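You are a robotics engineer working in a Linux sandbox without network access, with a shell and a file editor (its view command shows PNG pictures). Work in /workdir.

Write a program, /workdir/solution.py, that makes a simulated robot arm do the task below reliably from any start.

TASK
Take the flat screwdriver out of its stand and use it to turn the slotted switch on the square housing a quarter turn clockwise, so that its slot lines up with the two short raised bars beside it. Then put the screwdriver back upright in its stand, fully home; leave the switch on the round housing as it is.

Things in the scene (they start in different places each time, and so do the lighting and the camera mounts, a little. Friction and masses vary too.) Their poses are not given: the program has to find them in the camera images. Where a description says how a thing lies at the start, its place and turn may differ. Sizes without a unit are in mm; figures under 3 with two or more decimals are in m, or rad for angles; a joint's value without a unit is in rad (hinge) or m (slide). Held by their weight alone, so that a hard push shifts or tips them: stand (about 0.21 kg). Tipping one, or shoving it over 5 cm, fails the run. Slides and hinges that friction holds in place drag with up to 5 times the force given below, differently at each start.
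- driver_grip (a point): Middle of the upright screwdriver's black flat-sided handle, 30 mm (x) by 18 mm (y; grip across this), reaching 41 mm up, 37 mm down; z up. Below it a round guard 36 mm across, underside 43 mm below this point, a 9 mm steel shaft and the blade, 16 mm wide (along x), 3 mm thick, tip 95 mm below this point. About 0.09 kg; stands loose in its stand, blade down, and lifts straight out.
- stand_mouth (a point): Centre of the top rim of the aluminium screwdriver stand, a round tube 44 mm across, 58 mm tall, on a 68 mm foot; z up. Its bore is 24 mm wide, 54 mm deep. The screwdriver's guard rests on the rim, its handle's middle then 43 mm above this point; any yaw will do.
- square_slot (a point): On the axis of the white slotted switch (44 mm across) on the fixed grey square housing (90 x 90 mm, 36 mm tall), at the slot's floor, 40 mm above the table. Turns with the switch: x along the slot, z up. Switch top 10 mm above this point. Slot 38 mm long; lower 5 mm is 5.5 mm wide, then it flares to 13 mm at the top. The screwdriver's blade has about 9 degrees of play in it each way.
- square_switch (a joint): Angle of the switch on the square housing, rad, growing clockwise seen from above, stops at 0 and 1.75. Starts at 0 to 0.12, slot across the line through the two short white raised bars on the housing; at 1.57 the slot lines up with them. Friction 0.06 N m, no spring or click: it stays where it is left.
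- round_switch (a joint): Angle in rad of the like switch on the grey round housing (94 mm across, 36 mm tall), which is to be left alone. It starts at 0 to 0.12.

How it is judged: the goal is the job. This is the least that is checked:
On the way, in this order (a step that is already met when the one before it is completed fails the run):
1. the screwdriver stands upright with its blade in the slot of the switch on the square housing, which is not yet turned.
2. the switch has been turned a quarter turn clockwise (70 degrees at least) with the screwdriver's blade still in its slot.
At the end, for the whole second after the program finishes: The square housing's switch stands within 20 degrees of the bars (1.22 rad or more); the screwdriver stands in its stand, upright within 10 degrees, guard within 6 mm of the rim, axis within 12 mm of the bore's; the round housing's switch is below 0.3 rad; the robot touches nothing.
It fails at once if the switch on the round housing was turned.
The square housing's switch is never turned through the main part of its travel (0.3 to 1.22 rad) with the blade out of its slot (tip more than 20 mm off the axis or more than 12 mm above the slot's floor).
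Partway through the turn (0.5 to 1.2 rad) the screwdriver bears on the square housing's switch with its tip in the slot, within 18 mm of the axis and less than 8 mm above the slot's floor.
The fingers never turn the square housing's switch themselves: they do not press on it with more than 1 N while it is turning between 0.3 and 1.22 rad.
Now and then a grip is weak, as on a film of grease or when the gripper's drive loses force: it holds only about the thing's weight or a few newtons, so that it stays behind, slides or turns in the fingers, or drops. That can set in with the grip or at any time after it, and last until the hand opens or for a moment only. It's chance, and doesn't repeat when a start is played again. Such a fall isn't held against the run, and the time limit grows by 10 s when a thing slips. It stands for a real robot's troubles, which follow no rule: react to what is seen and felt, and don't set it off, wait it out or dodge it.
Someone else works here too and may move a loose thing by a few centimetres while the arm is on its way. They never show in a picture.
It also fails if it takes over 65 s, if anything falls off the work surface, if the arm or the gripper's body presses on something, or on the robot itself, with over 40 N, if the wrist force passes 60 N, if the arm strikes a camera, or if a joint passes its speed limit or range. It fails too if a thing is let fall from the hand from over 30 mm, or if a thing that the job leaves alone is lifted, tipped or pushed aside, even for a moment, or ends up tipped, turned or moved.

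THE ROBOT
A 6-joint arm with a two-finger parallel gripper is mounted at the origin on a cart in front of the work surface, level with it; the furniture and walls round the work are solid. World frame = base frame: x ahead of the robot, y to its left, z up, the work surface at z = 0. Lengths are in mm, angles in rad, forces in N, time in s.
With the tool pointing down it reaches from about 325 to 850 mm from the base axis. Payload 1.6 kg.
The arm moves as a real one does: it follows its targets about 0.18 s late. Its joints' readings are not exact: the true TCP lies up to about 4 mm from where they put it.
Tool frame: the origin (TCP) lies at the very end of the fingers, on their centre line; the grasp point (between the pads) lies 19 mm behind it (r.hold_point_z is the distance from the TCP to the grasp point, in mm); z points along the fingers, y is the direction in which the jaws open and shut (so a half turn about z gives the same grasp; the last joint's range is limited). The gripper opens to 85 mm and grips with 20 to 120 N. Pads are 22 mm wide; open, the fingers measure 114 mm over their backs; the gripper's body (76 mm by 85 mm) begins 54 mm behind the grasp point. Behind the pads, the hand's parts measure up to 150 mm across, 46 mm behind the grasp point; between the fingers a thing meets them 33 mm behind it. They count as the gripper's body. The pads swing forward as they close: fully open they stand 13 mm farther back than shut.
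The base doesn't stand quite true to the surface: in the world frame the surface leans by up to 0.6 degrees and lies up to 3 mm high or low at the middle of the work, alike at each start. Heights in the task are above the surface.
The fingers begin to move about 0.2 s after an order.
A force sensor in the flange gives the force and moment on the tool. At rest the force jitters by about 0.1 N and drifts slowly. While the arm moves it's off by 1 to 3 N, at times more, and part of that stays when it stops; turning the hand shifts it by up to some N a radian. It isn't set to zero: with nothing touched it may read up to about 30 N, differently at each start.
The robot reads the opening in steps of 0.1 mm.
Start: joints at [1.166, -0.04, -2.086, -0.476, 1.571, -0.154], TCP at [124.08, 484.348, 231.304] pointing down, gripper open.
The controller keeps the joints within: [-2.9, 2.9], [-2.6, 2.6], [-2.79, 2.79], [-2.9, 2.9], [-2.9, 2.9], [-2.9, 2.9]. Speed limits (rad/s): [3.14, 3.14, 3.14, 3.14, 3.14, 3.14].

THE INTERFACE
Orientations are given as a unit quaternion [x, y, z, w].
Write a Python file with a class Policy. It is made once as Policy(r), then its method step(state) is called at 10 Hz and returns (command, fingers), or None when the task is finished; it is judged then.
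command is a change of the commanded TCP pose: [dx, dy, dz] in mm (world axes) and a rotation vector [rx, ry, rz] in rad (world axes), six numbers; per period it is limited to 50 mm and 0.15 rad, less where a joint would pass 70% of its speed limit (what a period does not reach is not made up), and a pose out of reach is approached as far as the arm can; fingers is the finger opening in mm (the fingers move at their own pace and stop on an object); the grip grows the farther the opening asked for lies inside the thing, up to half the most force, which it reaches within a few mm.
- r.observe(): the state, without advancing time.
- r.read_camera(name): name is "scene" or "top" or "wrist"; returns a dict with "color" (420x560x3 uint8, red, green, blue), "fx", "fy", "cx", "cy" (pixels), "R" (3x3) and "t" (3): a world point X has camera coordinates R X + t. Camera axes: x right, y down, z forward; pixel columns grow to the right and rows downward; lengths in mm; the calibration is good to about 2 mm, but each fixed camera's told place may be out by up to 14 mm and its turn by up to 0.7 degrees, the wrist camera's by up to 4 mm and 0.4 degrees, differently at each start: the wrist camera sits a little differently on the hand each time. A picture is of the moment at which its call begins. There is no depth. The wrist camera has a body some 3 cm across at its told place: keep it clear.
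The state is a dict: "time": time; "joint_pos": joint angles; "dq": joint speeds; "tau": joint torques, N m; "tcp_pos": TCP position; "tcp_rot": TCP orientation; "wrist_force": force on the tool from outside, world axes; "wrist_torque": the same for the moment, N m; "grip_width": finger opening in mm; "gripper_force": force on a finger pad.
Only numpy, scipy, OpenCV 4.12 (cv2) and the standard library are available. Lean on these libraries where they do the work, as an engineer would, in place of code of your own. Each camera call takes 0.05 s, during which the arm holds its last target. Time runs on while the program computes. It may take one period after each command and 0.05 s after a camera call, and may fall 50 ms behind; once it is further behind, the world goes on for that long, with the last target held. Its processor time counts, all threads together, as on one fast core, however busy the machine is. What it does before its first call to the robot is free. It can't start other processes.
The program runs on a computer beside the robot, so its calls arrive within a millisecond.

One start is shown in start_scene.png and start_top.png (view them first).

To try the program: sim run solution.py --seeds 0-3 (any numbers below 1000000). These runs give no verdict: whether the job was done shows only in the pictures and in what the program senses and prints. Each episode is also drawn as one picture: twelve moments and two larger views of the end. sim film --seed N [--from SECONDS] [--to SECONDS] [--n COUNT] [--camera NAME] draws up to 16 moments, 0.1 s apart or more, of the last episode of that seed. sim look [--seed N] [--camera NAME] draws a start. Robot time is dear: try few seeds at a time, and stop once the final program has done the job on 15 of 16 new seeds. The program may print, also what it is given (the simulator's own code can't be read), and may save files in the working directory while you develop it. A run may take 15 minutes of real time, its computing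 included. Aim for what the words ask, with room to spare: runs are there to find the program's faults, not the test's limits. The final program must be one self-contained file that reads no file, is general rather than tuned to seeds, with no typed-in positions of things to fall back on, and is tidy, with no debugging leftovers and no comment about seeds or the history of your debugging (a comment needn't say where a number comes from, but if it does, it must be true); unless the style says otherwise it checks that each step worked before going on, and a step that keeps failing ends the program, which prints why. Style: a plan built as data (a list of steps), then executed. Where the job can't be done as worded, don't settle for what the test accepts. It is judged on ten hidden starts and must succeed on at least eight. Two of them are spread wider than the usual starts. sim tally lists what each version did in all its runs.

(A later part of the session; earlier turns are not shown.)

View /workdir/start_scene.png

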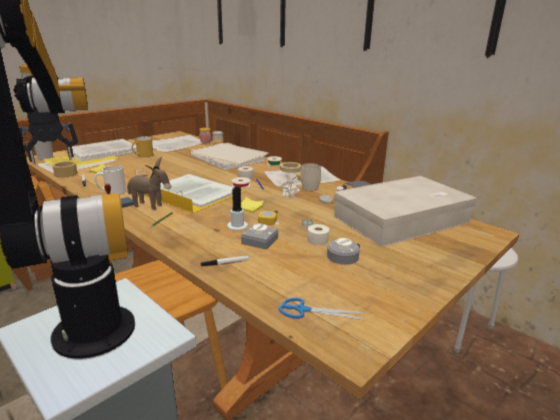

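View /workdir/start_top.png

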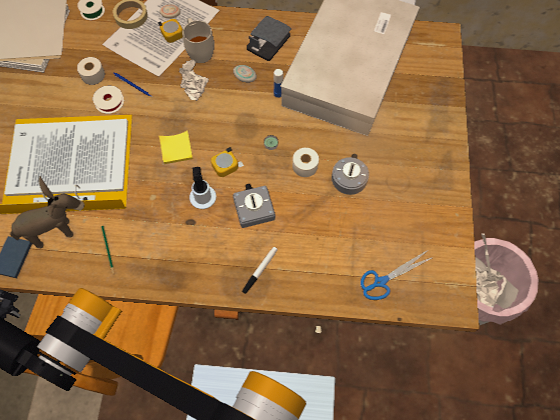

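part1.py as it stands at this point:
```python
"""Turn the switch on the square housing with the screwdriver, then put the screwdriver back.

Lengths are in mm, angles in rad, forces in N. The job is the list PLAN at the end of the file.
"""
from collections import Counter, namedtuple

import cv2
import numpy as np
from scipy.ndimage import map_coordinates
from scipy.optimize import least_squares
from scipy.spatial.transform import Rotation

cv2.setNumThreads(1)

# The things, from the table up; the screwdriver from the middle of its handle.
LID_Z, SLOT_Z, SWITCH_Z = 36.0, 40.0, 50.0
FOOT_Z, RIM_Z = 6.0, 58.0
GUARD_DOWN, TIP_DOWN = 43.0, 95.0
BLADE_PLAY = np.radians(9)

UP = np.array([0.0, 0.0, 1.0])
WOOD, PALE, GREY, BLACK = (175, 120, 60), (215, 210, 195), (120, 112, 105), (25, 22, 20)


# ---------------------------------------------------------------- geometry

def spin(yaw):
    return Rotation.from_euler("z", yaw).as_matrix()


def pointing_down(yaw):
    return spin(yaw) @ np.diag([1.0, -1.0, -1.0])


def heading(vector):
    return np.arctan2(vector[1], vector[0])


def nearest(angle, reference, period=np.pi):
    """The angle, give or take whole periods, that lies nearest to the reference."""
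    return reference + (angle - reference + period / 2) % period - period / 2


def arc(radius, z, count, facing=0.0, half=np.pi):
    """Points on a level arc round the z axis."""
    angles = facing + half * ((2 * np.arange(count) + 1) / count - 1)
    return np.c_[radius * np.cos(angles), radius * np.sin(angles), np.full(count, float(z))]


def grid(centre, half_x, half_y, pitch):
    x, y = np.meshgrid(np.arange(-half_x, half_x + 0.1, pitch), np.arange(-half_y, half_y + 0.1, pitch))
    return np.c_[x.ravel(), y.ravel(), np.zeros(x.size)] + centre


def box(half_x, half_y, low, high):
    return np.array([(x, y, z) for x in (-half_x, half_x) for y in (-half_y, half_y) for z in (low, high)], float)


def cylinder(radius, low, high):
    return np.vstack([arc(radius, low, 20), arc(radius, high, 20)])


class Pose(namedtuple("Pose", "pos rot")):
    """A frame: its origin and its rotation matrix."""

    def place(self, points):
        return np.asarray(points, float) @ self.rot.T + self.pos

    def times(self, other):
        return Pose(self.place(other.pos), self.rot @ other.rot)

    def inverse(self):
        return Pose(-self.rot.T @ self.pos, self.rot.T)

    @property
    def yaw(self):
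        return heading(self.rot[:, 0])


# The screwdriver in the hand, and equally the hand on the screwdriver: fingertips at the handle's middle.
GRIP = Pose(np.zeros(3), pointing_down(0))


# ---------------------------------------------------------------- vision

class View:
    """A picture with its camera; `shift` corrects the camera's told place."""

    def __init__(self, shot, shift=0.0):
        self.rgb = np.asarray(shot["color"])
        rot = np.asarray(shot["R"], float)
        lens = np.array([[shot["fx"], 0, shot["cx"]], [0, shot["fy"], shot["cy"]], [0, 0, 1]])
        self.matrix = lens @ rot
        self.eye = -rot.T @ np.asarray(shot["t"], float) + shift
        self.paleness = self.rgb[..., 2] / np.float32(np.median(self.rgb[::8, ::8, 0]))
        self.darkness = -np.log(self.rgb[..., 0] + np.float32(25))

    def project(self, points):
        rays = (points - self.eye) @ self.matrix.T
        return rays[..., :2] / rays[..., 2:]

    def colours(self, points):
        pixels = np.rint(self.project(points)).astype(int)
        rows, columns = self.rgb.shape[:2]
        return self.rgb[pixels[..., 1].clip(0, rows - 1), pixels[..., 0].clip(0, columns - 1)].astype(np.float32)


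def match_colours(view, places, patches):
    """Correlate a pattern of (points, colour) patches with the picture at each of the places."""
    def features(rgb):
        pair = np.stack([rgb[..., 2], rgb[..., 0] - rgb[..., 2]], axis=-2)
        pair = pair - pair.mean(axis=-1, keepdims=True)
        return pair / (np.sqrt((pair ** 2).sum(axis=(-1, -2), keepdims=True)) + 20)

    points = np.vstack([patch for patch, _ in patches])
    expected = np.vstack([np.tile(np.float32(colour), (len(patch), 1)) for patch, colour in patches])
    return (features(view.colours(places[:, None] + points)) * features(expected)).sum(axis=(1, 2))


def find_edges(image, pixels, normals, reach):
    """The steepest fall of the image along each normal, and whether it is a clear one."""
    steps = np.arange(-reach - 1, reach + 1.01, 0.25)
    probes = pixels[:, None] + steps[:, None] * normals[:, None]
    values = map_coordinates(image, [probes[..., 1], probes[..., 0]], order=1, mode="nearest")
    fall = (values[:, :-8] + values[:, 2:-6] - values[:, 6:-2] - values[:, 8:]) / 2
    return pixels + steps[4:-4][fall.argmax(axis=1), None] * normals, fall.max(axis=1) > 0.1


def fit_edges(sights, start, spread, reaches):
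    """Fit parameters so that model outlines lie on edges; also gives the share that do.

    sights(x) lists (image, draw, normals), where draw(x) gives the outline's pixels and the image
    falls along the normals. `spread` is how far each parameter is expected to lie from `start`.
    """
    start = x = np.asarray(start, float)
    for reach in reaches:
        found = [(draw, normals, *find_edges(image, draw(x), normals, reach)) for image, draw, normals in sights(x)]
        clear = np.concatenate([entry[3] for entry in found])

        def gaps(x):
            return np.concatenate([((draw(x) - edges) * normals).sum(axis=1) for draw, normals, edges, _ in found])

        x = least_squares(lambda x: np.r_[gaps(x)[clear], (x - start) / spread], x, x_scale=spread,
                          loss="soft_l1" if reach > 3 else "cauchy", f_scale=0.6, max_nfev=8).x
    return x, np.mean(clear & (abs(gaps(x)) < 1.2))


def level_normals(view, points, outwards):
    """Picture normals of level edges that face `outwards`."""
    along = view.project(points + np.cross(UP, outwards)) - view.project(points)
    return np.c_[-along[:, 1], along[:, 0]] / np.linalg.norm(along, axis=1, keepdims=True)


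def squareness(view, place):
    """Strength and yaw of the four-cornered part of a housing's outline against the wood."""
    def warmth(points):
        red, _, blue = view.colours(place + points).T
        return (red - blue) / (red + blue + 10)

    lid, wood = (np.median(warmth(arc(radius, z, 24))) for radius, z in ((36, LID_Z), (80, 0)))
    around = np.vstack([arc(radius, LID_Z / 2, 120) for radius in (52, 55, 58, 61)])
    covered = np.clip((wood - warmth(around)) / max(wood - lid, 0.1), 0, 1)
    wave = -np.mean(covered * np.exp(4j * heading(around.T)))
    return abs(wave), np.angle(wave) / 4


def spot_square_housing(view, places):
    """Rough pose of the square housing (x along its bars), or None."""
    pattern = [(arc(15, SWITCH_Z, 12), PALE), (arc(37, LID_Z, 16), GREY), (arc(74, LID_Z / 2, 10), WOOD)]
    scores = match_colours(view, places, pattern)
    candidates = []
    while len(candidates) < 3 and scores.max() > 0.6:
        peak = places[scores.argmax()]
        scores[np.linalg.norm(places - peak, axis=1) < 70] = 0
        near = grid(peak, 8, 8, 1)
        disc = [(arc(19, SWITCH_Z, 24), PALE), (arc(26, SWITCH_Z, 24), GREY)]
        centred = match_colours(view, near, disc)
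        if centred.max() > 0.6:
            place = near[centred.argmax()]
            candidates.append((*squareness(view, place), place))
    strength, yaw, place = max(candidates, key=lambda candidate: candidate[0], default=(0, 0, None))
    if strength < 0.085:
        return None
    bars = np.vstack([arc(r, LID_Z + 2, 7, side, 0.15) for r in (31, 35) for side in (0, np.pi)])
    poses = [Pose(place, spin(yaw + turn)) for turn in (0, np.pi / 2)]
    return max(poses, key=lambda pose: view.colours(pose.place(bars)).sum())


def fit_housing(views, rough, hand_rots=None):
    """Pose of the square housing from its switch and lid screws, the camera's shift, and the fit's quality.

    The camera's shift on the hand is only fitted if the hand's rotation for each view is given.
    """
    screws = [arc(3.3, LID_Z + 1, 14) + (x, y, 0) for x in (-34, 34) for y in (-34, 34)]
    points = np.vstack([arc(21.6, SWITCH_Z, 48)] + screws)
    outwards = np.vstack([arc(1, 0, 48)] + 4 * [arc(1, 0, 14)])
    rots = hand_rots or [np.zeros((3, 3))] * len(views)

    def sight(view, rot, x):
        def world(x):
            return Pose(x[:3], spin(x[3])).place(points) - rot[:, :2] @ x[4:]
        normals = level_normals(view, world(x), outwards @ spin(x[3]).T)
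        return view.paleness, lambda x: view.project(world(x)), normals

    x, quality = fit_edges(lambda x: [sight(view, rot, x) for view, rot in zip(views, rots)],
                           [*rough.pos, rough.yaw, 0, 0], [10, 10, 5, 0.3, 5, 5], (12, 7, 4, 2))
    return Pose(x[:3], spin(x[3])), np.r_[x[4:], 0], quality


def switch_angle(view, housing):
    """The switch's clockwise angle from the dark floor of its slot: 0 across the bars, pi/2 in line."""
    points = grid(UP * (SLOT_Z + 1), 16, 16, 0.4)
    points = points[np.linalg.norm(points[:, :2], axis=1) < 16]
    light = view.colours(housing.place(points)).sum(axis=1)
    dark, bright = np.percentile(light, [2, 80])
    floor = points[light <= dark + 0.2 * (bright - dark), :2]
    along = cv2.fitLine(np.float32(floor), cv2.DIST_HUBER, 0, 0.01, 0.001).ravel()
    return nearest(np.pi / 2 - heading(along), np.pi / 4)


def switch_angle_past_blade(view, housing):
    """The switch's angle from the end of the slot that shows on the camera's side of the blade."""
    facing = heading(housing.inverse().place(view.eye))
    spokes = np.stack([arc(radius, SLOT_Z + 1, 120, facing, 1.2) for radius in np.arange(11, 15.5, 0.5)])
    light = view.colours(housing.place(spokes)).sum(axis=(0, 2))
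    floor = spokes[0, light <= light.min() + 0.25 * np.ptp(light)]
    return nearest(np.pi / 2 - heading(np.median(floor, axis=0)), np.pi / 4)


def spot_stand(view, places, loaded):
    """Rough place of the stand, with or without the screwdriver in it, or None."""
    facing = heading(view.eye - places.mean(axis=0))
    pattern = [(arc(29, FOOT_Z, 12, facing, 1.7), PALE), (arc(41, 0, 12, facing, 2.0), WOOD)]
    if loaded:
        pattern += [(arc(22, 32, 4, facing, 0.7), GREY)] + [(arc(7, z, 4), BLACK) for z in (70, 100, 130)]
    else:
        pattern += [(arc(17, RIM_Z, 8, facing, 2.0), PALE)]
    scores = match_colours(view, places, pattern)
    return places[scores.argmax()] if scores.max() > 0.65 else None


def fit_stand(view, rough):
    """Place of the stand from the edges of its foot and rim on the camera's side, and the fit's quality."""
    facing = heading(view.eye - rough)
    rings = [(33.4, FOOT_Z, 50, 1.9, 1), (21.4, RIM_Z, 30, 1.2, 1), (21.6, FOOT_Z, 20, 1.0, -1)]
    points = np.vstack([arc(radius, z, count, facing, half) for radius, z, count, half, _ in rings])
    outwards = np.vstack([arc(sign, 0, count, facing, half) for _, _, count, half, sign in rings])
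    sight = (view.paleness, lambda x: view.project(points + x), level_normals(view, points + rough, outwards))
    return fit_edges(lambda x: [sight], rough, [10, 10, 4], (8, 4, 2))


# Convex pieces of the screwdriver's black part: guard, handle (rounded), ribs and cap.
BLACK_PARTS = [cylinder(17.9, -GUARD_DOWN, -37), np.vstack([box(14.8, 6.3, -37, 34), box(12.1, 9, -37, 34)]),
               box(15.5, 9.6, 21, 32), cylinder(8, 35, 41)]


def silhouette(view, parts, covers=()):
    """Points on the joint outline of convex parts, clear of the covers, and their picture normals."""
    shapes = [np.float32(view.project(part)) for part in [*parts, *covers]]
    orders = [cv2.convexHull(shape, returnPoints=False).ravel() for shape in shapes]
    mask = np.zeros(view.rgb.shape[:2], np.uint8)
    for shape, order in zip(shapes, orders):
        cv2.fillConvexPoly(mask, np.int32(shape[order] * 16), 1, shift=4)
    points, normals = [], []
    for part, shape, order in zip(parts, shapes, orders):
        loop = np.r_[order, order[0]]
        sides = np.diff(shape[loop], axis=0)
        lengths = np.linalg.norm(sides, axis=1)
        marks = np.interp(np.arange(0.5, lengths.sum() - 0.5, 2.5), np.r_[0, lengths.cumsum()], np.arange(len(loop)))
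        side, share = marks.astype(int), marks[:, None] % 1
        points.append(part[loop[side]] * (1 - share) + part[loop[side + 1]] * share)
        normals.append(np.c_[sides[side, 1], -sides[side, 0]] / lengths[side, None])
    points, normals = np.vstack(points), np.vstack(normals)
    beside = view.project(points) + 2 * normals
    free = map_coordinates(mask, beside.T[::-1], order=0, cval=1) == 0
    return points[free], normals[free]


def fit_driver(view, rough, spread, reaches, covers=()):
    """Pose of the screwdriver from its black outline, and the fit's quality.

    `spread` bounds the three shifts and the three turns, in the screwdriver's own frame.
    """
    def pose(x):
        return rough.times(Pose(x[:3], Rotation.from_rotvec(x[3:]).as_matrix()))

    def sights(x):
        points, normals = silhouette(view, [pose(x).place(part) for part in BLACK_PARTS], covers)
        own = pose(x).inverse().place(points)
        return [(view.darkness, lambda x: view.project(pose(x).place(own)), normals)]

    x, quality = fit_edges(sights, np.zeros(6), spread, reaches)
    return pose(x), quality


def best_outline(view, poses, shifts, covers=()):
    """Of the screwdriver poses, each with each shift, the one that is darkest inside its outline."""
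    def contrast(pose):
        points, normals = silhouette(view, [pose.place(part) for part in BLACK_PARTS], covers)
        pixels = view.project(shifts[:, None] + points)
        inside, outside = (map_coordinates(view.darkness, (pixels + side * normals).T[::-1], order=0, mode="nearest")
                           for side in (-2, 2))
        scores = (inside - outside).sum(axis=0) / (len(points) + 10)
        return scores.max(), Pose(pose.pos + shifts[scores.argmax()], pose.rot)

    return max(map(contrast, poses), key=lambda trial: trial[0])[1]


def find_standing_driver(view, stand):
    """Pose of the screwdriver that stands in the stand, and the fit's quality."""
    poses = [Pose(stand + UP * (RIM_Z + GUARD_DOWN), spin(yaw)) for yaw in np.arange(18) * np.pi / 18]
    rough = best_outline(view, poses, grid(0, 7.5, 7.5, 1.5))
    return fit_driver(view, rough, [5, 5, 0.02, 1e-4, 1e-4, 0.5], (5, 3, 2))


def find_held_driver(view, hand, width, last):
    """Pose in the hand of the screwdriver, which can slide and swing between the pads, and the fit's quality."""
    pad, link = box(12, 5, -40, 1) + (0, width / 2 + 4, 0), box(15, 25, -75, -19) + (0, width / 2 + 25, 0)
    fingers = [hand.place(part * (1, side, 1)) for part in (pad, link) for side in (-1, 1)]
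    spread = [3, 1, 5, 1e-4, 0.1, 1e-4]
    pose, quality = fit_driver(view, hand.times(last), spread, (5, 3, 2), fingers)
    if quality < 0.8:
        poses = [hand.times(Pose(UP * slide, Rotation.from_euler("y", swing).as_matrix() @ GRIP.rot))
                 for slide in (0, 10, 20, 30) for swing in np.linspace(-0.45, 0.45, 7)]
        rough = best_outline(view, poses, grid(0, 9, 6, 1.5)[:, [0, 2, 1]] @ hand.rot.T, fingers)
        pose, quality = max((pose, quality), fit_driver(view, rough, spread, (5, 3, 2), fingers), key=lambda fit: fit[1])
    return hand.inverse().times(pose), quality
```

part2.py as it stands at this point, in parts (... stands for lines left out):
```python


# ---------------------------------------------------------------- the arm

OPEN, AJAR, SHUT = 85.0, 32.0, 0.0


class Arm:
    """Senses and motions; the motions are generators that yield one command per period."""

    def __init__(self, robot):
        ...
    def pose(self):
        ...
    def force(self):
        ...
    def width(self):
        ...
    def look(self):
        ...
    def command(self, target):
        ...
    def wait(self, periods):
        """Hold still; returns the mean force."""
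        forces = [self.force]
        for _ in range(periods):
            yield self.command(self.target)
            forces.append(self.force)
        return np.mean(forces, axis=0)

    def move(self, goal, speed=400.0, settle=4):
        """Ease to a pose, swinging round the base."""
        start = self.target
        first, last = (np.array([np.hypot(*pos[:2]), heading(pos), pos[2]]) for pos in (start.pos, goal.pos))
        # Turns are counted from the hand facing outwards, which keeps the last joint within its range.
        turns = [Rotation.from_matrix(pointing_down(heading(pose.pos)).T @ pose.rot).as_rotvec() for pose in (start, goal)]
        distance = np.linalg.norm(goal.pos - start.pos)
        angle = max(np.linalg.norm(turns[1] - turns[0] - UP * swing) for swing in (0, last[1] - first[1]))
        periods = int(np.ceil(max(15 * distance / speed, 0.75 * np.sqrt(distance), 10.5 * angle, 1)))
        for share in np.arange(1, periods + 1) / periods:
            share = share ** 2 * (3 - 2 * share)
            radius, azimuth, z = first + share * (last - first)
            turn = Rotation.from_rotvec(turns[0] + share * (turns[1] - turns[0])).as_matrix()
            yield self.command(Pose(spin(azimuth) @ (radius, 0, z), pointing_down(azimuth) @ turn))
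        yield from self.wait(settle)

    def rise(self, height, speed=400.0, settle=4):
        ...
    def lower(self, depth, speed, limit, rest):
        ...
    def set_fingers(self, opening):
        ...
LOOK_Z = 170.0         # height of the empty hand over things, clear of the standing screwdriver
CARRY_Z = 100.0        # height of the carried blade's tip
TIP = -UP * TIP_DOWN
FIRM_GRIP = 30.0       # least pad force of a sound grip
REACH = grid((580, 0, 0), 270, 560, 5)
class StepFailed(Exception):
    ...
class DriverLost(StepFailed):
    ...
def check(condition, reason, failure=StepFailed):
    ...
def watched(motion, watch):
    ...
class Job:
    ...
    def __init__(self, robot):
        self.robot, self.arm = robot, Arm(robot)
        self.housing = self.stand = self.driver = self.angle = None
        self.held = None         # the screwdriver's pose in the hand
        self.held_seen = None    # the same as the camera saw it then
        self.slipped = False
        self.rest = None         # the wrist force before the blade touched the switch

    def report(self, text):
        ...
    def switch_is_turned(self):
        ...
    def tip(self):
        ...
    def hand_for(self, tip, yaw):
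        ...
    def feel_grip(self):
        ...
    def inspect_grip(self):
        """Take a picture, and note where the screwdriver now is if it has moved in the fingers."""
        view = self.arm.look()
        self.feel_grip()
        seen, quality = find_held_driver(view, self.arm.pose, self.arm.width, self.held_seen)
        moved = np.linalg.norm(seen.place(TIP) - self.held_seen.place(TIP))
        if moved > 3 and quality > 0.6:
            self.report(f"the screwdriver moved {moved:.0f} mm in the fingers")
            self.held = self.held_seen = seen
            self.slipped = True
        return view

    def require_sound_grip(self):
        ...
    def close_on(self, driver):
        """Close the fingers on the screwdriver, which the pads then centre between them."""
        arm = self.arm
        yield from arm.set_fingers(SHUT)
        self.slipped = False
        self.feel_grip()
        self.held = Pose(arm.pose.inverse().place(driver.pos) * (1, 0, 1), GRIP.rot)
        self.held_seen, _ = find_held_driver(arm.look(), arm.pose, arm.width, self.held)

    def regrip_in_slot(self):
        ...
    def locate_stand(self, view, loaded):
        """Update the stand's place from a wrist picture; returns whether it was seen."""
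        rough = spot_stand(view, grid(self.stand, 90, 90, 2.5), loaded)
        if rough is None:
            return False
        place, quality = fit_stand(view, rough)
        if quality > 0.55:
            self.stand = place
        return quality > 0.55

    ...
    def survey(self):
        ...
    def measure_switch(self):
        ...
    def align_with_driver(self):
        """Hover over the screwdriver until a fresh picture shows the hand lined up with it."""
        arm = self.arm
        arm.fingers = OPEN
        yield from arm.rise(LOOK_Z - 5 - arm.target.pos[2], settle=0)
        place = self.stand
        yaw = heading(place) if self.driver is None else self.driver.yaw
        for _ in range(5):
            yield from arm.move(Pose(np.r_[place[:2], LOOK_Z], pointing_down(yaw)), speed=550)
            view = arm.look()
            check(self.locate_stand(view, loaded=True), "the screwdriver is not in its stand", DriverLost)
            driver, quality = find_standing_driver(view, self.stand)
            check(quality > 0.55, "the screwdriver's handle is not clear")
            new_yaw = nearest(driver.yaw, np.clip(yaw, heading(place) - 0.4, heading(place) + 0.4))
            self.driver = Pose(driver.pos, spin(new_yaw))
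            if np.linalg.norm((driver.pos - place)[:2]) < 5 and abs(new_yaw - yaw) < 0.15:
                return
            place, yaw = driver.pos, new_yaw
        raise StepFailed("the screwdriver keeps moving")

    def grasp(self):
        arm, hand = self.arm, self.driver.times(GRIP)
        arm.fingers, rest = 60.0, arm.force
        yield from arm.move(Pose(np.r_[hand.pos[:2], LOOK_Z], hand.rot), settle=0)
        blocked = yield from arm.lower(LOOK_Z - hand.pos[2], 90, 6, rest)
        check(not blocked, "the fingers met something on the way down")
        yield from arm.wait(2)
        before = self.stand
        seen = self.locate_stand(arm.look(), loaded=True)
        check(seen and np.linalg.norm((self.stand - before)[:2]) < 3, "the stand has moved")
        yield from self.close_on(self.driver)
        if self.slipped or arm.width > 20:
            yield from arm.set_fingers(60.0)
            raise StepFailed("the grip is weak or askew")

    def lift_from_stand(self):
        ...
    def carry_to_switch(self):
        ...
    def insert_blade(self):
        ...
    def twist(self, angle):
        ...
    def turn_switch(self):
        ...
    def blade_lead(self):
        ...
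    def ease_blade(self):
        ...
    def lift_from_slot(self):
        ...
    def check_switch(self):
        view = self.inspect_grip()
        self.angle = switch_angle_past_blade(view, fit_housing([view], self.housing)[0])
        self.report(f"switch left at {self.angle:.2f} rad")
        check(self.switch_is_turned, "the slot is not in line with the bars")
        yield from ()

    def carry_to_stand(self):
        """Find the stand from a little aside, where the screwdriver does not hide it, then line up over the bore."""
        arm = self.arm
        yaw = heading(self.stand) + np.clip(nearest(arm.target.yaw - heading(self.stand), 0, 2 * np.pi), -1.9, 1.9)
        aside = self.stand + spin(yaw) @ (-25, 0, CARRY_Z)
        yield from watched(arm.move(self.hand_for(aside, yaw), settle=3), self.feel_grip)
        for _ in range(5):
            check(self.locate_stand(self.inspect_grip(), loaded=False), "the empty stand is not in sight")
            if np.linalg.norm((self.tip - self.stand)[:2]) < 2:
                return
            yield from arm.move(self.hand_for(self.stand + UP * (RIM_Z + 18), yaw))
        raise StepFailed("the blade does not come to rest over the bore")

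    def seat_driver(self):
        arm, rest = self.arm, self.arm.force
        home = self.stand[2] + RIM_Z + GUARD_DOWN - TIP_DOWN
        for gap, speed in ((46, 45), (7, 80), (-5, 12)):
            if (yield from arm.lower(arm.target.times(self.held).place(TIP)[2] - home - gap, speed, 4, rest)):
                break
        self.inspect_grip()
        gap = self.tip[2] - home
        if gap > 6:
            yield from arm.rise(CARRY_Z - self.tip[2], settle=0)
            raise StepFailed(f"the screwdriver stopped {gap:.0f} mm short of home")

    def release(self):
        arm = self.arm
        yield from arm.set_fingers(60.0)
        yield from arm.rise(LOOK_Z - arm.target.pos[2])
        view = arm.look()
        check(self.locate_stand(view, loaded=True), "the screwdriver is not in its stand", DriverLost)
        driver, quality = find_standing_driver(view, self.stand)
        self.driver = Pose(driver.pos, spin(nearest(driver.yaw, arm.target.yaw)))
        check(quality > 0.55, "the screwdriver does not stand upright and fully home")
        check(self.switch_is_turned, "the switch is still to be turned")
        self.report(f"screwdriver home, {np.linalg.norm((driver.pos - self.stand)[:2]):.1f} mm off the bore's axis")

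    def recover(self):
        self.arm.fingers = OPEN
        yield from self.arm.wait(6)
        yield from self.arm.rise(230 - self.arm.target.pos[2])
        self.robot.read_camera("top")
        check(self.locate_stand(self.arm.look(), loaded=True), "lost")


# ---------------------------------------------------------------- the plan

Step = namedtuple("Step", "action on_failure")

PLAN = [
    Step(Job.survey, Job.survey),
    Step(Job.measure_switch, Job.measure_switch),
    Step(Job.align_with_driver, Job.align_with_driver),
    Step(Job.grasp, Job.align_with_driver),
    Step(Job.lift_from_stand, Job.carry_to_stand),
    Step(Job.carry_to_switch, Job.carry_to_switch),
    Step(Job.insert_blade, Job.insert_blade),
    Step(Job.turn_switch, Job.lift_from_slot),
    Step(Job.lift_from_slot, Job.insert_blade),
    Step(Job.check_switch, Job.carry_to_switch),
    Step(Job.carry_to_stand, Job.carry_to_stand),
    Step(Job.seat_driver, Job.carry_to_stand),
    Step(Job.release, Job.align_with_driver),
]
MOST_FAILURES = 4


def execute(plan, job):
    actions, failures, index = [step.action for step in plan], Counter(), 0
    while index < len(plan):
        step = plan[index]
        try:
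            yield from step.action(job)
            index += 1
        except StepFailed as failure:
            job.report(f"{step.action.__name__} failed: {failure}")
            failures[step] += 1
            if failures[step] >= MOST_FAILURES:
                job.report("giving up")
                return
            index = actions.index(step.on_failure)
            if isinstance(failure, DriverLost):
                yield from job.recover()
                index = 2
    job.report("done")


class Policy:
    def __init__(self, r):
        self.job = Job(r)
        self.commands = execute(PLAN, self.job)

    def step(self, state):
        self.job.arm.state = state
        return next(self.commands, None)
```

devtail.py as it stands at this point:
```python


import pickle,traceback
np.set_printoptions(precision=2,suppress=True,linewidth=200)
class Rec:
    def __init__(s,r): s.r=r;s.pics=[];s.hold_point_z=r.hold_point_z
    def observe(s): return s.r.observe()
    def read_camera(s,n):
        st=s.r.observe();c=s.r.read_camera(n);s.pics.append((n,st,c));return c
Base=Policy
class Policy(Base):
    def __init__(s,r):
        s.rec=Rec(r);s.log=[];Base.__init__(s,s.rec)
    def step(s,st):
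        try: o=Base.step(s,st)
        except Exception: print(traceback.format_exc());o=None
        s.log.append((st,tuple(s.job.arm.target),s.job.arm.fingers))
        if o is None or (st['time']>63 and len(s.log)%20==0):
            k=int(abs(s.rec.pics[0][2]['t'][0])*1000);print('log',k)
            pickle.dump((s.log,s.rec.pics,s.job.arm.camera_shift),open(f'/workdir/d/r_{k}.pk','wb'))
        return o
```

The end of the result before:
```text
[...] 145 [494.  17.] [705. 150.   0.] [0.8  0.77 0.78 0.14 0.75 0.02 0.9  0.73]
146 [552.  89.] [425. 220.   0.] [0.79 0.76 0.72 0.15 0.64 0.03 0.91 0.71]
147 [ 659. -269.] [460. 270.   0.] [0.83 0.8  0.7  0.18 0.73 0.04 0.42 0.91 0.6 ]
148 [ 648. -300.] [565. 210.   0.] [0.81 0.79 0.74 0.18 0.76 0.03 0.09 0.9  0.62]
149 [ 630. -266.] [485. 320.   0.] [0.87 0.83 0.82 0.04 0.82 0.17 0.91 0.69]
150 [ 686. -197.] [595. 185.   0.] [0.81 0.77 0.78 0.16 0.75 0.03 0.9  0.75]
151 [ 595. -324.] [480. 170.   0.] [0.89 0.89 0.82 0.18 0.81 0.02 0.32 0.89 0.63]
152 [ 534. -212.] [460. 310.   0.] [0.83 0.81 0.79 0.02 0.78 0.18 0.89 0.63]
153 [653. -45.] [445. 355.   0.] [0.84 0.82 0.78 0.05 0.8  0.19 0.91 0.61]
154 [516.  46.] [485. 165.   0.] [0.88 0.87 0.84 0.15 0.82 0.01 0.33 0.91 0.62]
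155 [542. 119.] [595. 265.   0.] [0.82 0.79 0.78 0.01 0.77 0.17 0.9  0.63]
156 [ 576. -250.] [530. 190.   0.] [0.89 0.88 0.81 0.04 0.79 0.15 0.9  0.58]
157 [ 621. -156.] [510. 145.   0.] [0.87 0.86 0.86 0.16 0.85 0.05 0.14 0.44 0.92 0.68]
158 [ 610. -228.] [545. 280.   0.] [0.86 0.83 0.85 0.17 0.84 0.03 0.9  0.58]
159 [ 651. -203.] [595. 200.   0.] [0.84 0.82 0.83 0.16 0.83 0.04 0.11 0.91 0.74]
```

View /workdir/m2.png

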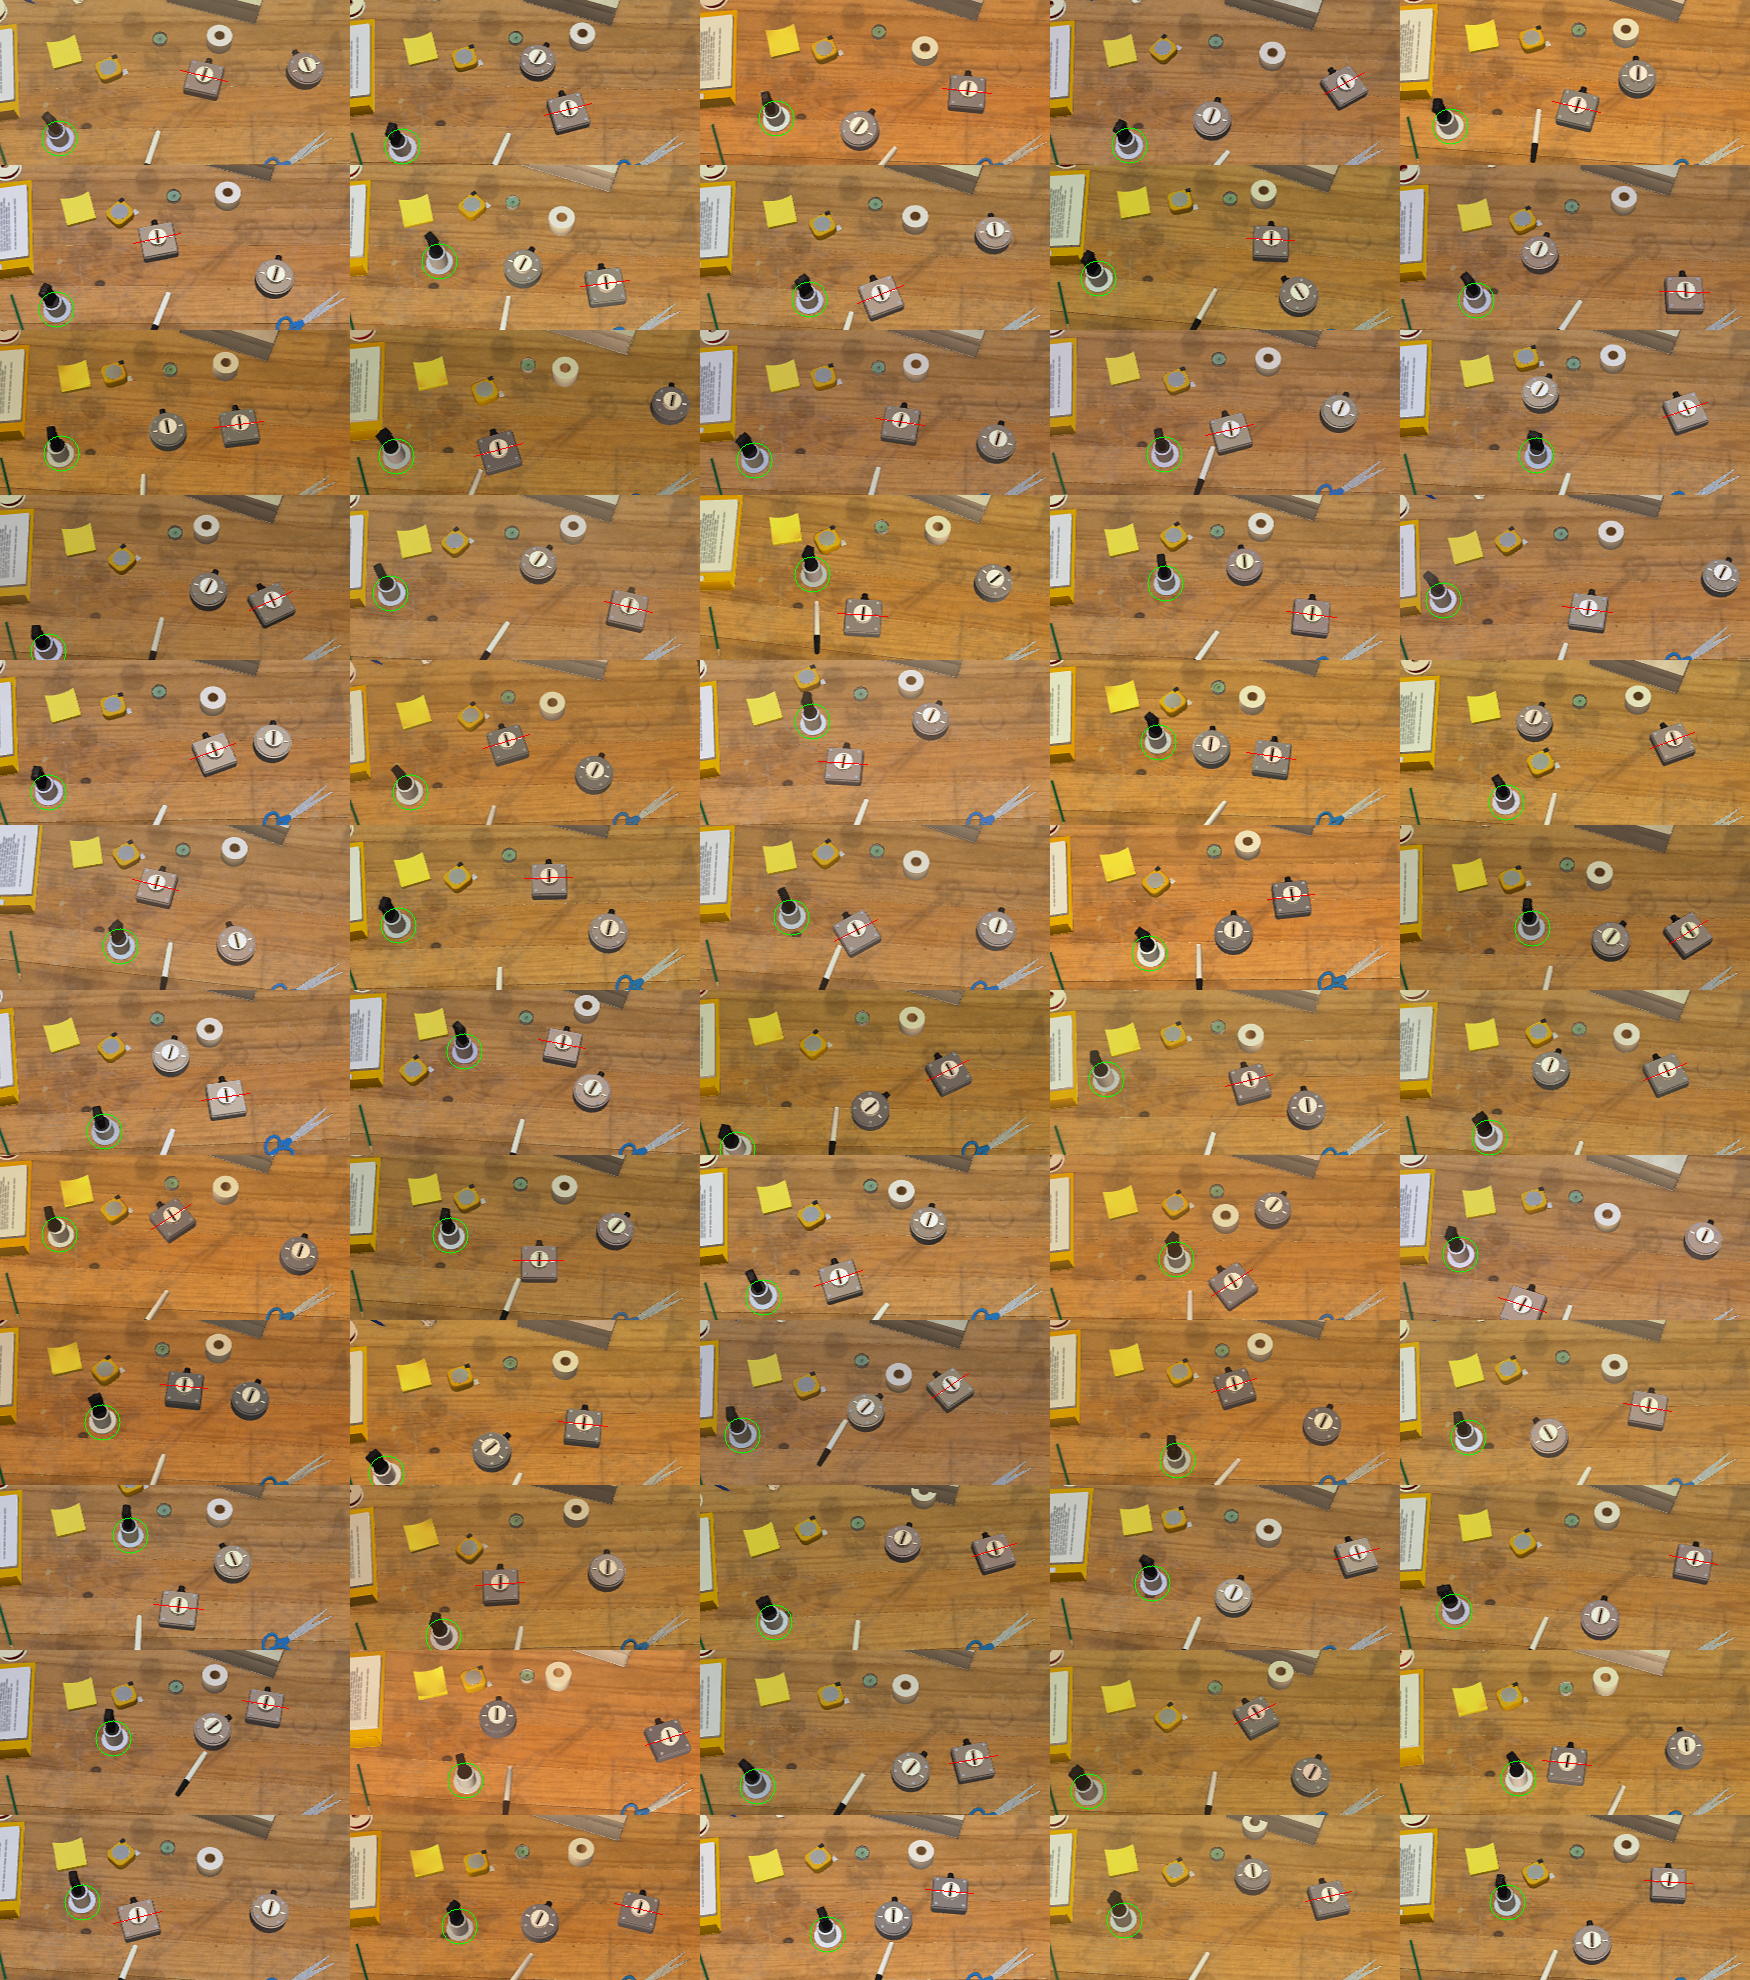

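```bash
cd /workdir; python3 - <<'E'
s=open('part1.py').read()
s=s.replace("scores.max() > 0.6:","scores.max() > 0.55:").replace("centred.max() > 0.6:","centred.max() > 0.54:")
a=s.index('def find_held_driver')
s=s[:a]+'''def find_held_driver(view, hand, width, last, gripped):
    """Pose in the hand of the screwdriver, which can slide and swing between the pads, and the fit's quality.

    It is sought where it was last seen, then at slides and swings from where it was gripped.
    """
    pad, link = box(12, 5, -40, 1) + (0, width / 2 + 4, 0), box(15, 25, -75, -19) + (0, width / 2 + 25, 0)
    fingers = [hand.place(part * (1, side, 1)) for part in (pad, link) for side in (-1, 1)]
    across = abs(last.rot[1])
    spread = np.r_[(3, 3, 5) - 2 * across, 1e-4 + 0.1 * across]
    fits = [fit_driver(view, hand.times(last), spread, (5, 3, 2), fingers)]
    if fits[0].quality < 0.8:
        poses = [hand.times(Pose(gripped.place(-UP * slide), pitch(swing) @ gripped.rot))
                 for slide in (0, 10, 20, 30) for swing in np.linspace(-0.45, 0.45, 7)]
        rough = best_outline(view, poses, grid(0, 9, 6, 1.5)[:, [0, 2, 1]] @ hand.rot.T, fingers)
        fits.append(fit_driver(view, rough, spread, (5, 3, 2), fingers))
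    pose, quality = max(fits, key=lambda fit: fit.quality)
    return Fit(hand.inverse().times(pose), quality)


def refit_lying_driver(view, rough):
    """Fit the lying screwdriver, on its broad side and on its narrow side, and keep the better."""
    fits = [fit_driver(view, Pose(rough.pos, rough.rot @ spin(roll)), [3, 3, 8, 0.15, 0.15, 1e-4], (12, 7, 4, 2))
            for roll in (0, np.pi / 2)]
    return max(fits, key=lambda fit: fit.quality)


def find_lying_driver(view, centre):
    """Pose of the screwdriver lying near a place on the table, and the fit's quality."""
    black = [(x, 0, z) for x in (-7, 7) for z in (-32, -12, 8, 28)] + [(-14, 0, -40), (14, 0, -40)]
    wood = [(x, 0, z) for x in (-22, 22) for z in (-20, 5, 30)] + [(-13, 0, -54), (13, 0, -54), (0, 0, 50), (0, 0, 64)]
    steel = [(0, 0, -56), (0, 0, -70), (0, 0, -86)]
    places = grid(centre + UP * 15, 170, 170, 5)
    pixels = view.project(places)
    places = places[np.all((pixels > 30) & (pixels < (530, 290)), axis=1)]    # in sight, clear of the fingers
    trials = []
    for yaw in np.arange(30) * np.pi / 15:
        lying = Pose(np.zeros(3), spin(yaw) @ pitch(np.pi / 2) @ spin(np.pi / 2))
        pattern = [(lying.place(black), BLACK), (lying.place(wood), WOOD), (lying.place(steel), GREY)]
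        scores = match_colours(view, places, pattern)
        trials.append(Fit(Pose(places[scores.argmax()], lying.rot), scores.max()))
    trials.sort(key=lambda fit: -fit.quality)
    return max((refit_lying_driver(view, trial.pose) for trial in trials[:5]), key=lambda fit: fit.quality)
'''
s=s.replace('''def pointing_down''','''def pitch(angle):
    return Rotation.from_euler("y", angle).as_matrix()


def pointing_down''')
s=s.replace("half_y, pitch):","half_y, gap):").replace("0.1, pitch)","0.1, gap)")
s=s.replace('''- vision

''','''- vision

Fit = namedtuple("Fit", "pose quality")


''')
s=s.replace("    return pose(x), quality\n","    return Fit(pose(x), quality)\n")
s=s.replace("return scores.max(), Pose(pose.pos + shifts[scores.argmax()], pose.rot)","return Fit(Pose(pose.pos + shifts[scores.argmax()], pose.rot), scores.max())").replace("key=lambda trial: trial[0])[1]","key=lambda fit: fit.quality).pose")
s=s.replace("np.mean(clear & (abs(gaps(x)) < 1.2))","np.sum(clear & (abs(gaps(x)) < 1.2)) / max(len(clear), 30)")
open('part1.py','w').write(s)

s=open('part2.py').read()
s=s.replace("self.arm.width, self.held_seen)","self.arm.width, self.held_seen, self.gripped)")
s=s.replace('''        self.held = Pose(arm.pose.inverse().place(driver.pos) * (1, 0, 1), GRIP.rot)
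        self.held_seen, _ = find_held_driver(arm.look(), arm.pose, arm.width, self.held)
''','''        before = arm.pose.inverse().times(driver)
        swing = np.arctan2(-before.rot[0, 2], -before.rot[2, 2])
        roll = np.pi / 2 if arm.width > 24 else 0
        self.held = self.gripped = Pose(before.pos * (1, 0, 1), pitch(swing) @ GRIP.rot @ spin(roll))
        self.held_seen = find_held_driver(arm.look(), arm.pose, arm.width, self.held, self.held).pose
''')
s=s.replace('''        self.held = None         # the screwdriver's pose in the hand
        self.held_seen = None    # the same as the camera saw it then
''','''        self.gripped = None      # the screwdriver's pose in the hand when the fingers closed
        self.held = None         # its pose in the hand now
        self.held_seen = None    # the camera's reading of that pose, against which slips show
        self.lost_at = None      # the place on the table over which it left the hand
''')
a=s.index('    def carry_to_stand');b=s.index('class Policy')
s=s[:a]+'''    def carry_to_stand(self):
        """Stop a little short of the stand, so that the screwdriver does not hide it."""
        arm, outwards = self.arm, heading(self.stand)
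        yaw = outwards + np.clip(nearest(arm.target.yaw - outwards, 0, 2 * np.pi), -1.9, 1.9)
        aside = self.stand + spin(yaw) @ (-25, 0, CARRY_Z)
        if self.tip[2] < CARRY_Z - 20:
            yield from arm.rise(CARRY_Z - self.tip[2], settle=0)
        yield from watched(arm.move(self.hand_for(aside, yaw), settle=3), self.feel_grip)

    def line_up_over_bore(self):
        for _ in range(5):
            check(self.locate_stand(self.inspect_grip(), loaded=False), "the empty stand is not in sight")
            if np.linalg.norm((self.tip - self.stand)[:2]) < 2:
                return
            yield from self.arm.move(self.hand_for(self.stand + UP * (RIM_Z + 18), self.arm.target.yaw))
        raise StepFailed("the blade does not come to rest over the bore")

    def seat_driver(self):
        """Lower gently past the rim, quickly down the bore, and slowly until the guard rests."""
        arm, rest = self.arm, self.arm.force
        home = self.stand[2] + RIM_Z + GUARD_DOWN - TIP_DOWN
        for gap, speed in ((46, 30), (8, 80), (-5, 12)):
            if (yield from arm.lower(arm.target.times(self.held).place(TIP)[2] - home - gap, speed, 4, rest)):
                break
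        self.inspect_grip()
        gap = self.tip[2] - home
        if gap > 10:
            yield from arm.rise(CARRY_Z - self.tip[2], settle=2)
            raise StepFailed(f"the screwdriver stopped {gap:.0f} mm short of home")

    def let_go(self):
        yield from self.arm.set_fingers(CLEAR)
        yield from self.arm.rise(LOOK_Z - self.arm.target.pos[2], settle=0)

    def check_finished(self):
        arm = self.arm
        yield from arm.move(Pose(np.r_[self.stand[:2], LOOK_Z], pointing_down(arm.target.yaw)))
        view = arm.look()
        check(self.locate_stand(view, loaded=True), "the screwdriver is not in its stand", DriverLost)
        driver, quality = find_standing_driver(view, self.stand)
        self.driver = Pose(driver.pos, spin(nearest(driver.yaw, heading(self.stand))))
        check(quality > 0.55, "the screwdriver does not stand upright and fully home")
        self.report(f"screwdriver home, {np.linalg.norm((driver.pos - self.stand)[:2]):.1f} mm off the bore's axis")
        check(self.switch_is_turned, "the switch is still to be turned")

    # The steps after a fall

    def find_lost_driver(self):
        """Look in the stand, then on the table; `driver` becomes the lying pose, or None if it is in the stand."""
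        arm = self.arm
        yield from arm.set_fingers(OPEN)
        yield from arm.rise(LOOK_Z - arm.target.pos[2], settle=0)
        yield from arm.move(Pose(np.r_[self.stand[:2], LOOK_Z + 20], pointing_down(heading(self.stand))), speed=550)
        view, self.driver = arm.look(), None
        if self.locate_stand(view, loaded=True) and find_standing_driver(view, self.stand).quality > 0.55:
            return
        check(self.locate_stand(view, loaded=False), "the stand is not in sight")
        for ahead, left in ((0, 0), (-130, 0), (0, 150), (0, -150), (90, 0)):
            centre = self.lost_at + spin(heading(self.lost_at)) @ (ahead, left, 0)
            yield from arm.move(Pose(centre + UP * SEARCH_Z, pointing_down(heading(centre))), speed=550)
            driver, quality = find_lying_driver(arm.look(), centre)
            if quality > 0.6:
                self.driver, self.lost_at = driver, driver.pos * (1, 1, 0)
                self.report(f"the screwdriver lies at {driver.pos.round()}")
                return
        raise StepFailed("the fallen screwdriver is not in sight")

    def leaning_grip(self):
        """The hand on the lying handle, leaning back from the blade so that it can later hold it upright."""
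        place, blade = self.driver.pos, heading(-self.driver.rot[:, 2])
        rot = spin(blade) @ pitch(-PICK_LEAN) @ pointing_down(0)
        if abs(nearest(blade - heading(place), 0, 2 * np.pi)) > 2.3:
            rot = rot @ spin(np.pi)
        wrist = place - 220 * rot[:, 2]
        check(300 < np.hypot(*wrist[:2]) < 850, "the fallen screwdriver is out of reach")
        return Pose(np.r_[place[:2], max(place[2] - 6, self.stand[2] + 12)], rot)

    def pick_up_driver(self):
        arm, hand = self.arm, self.leaning_grip()
        yield from arm.move(Pose(hand.place(-UP * 90), hand.rot))
        self.driver, quality = refit_lying_driver(arm.look(), self.driver)
        check(quality > 0.5, "the fallen screwdriver is not clear from close by")
        hand, arm.fingers = self.leaning_grip(), 48.0
        yield from arm.move(Pose(hand.pos + UP * 45, hand.rot), settle=3)
        check(np.linalg.norm(arm.pose.pos - arm.target.pos) < 5, "the arm does not reach the fallen screwdriver")
        if (yield from arm.lower(45, 30, 4, arm.force)):
            yield from arm.rise(3, settle=2)
        yield from self.close_on(self.driver)
        yield from watched(arm.rise(130, settle=0), self.feel_grip)

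    def stand_driver_up(self):
        """Hold the screwdriver upright over the bore, with the hand reaching in from the right."""
        arm = self.arm
        yaw = heading(self.stand) + np.pi / 2 - heading(self.held.rot[2])
        yield from watched(arm.move(self.hand_for(self.stand + UP * CARRY_Z, yaw), speed=200, turn_rate=0.8),
                           self.feel_grip)
        arm.target = arm.pose
        self.inspect_grip()
        yield from arm.move(self.hand_for(self.stand + UP * (RIM_Z + 12), yaw))


# ---------------------------------------------------------------- the plan

Step = namedtuple("Step", "action on_failure")

PLAN = [
    Step(Job.survey, on_failure=Job.survey),
    Step(Job.measure_switch, on_failure=Job.measure_switch),
    Step(Job.align_with_driver, on_failure=Job.align_with_driver),
    Step(Job.grasp, on_failure=Job.align_with_driver),
    Step(Job.lift_from_stand, on_failure=Job.line_up_over_bore),
    Step(Job.carry_to_switch, on_failure=Job.carry_to_switch),
    Step(Job.insert_blade, on_failure=Job.insert_blade),
    Step(Job.turn_switch, on_failure=Job.lift_from_slot),
    Step(Job.lift_from_slot, on_failure=Job.insert_blade),
    Step(Job.check_switch, on_failure=Job.carry_to_switch),
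    Step(Job.carry_to_stand, on_failure=Job.carry_to_stand),
    Step(Job.line_up_over_bore, on_failure=Job.carry_to_stand),
    Step(Job.seat_driver, on_failure=Job.line_up_over_bore),
    Step(Job.let_go, on_failure=Job.let_go),
    Step(Job.check_finished, on_failure=Job.align_with_driver),
]

# Gets a screwdriver that has left the hand back into its stand.
RESCUE = [
    Step(Job.find_lost_driver, on_failure=Job.find_lost_driver),
    Step(Job.pick_up_driver, on_failure=Job.find_lost_driver),
    Step(Job.stand_driver_up, on_failure=Job.stand_driver_up),
    Step(Job.seat_driver, on_failure=Job.stand_driver_up),
    Step(Job.let_go, on_failure=Job.let_go),
]

MOST_FAILURES = 4


def execute(plan, job):
    """Run a plan's steps; returns whether it came through. A step that returns True ends the plan early."""
    actions, failures, index = [step.action for step in plan], Counter(), 0
    while index < len(plan):
        step = plan[index]
        try:
            if (yield from step.action(job)):
                break
            index += 1
        except StepFailed as failure:
            job.report(f"{step.action.__name__}: {failure}")
            failures[step] += 1
            if failures[step] == MOST_FAILURES:
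                job.report(f"giving up: {step.action.__name__} failed {MOST_FAILURES} times")
                return False
            if not isinstance(failure, DriverLost):
                index = actions.index(step.on_failure)
                continue
            job.lost_at = job.arm.pose.pos * (1, 1, 0)
            if plan is RESCUE:
                index = 0
            elif (yield from execute(RESCUE, job)):
                index = actions.index(Job.check_finished)
            else:
                return False
    return True


'''+s[b:]
s=s.replace('''Look in the stand, then on the table; `driver` becomes the lying pose, or None if it is in the stand.''','''Look in the stand, and return True if it is there; else find it on the table.''')
s=s.replace("quality > 0.55:\n            return\n","quality > 0.55:\n            return True\n").replace("view, self.driver = arm.look(), None","view = arm.look()")
s=s.replace("OPEN, AJAR, SHUT = 85.0, 32.0, 0.0","OPEN, CLEAR, AJAR, SHUT = 85.0, 60.0, 32.0, 0.0    # finger openings").replace("rest = 60.0,","rest = CLEAR,").replace("set_fingers(60.0)","set_fingers(CLEAR)")
s=s.replace("def move(self, goal, speed=400.0, settle=4):","def move(self, goal, speed=400.0, settle=4, turn_rate=1.4):").replace("10.5 * angle","15 * angle / turn_rate")
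s=s.replace("TIP = -UP","SEARCH_Z = 270.0       # height of the hand when looking for a fallen screwdriver\nPICK_LEAN = 0.5        # lean of the hand when picking it up\nTIP = -UP")
open('part2.py','w').write(s)

s=open('devtail.py').read()
s=s.replace("        s.log.append(","""        if o is not None and INJ:
            k=INJ[0] if len(INJ)==1 else None
            fr=s.commands.gi_yieldfrom;name=fr.__name__ if fr else ''
            s.n=getattr(s,'n',-1)
            if s.n>=0 or name==k[0]: s.n+=1
            if k[1]<=s.n<k[1]+k[2] and o[1]==0: o=(o[0],k[3]);print('inject',round(st['time'],1))
        s.log.append(""")
open('devtail.py','w').write(s)
E
cat > dv.sh <<'E'
cd /workdir; (cat part1.py part2.py; echo "INJ=[$2]"; cat devtail.py) > dev.py; sim run dev.py --seeds $1
E
sh dv.sh 146 "('carry_to_switch',6,4,26)"; sh dv.sh 120 "('carry_to_stand',14,4,26)"
```

```text
seed 146: ran (59.65 s, 0.4 s of it while the program computed)
  peaks (forces smoothed over 0.04 s; joint_speed as a share of its limit): {'wrist_N': 15.26, 'joint_speed': 0.43}
  printed:
      5.0 s  switch at [542.9  79.1  -1.3], angle 0.07 rad
    inject 11.8
    inject 11.9
    inject 12.0
    inject 12.1
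     13.5 s  insert_blade: the screwdriver is not between the fingers
     17.9 s  the screwdriver lies at [600. -45.   4.]
     36.1 s  screwdriver home, 1.5 mm off the bore's axis
     36.1 s  check_finished: the switch is still to be turned
     45.6 s  blade in the slot, tip -1.2 mm from the floor's estimated height
     48.4 s  switch turned to 1.50 rad
     48.9 s  switch turned to 1.57 rad
     51.0 s  switch left at 1.61 rad
     58.2 s  screwdriver home, 1.8 mm off the bore's axis
    log 513
seed 146 drawn, picture: /workdir/pics/film_12_146.png
1 run
seed 120: stopped at 31.27 s: the force at the wrist passed 60 N (31.27 s, 0.34 s of it while the program computed)
  peaks (forces smoothed over 0.04 s; joint_speed as a share of its limit): {'wrist_N': 65.95, 'joint_speed': 0.43}
  printed:
      5.2 s  switch at [550.7 -98.3  -1.1], angle 0.02 rad
     16.3 s  blade in the slot, tip +0.5 mm from the floor's estimated height
     19.3 s  switch turned to 1.48 rad
     19.8 s  switch turned to 1.57 rad
     22.1 s  switch left at 1.60 rad
    inject 23.5
    inject 23.6
    inject 23.7
    inject 23.8
     25.1 s  line_up_over_bore: the screwdriver is not between the fingers
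     29.8 s  the screwdriver lies at [405. 441.   6.]
seed 120 drawn, picture: /workdir/pics/film_13_120.png
1 run
```

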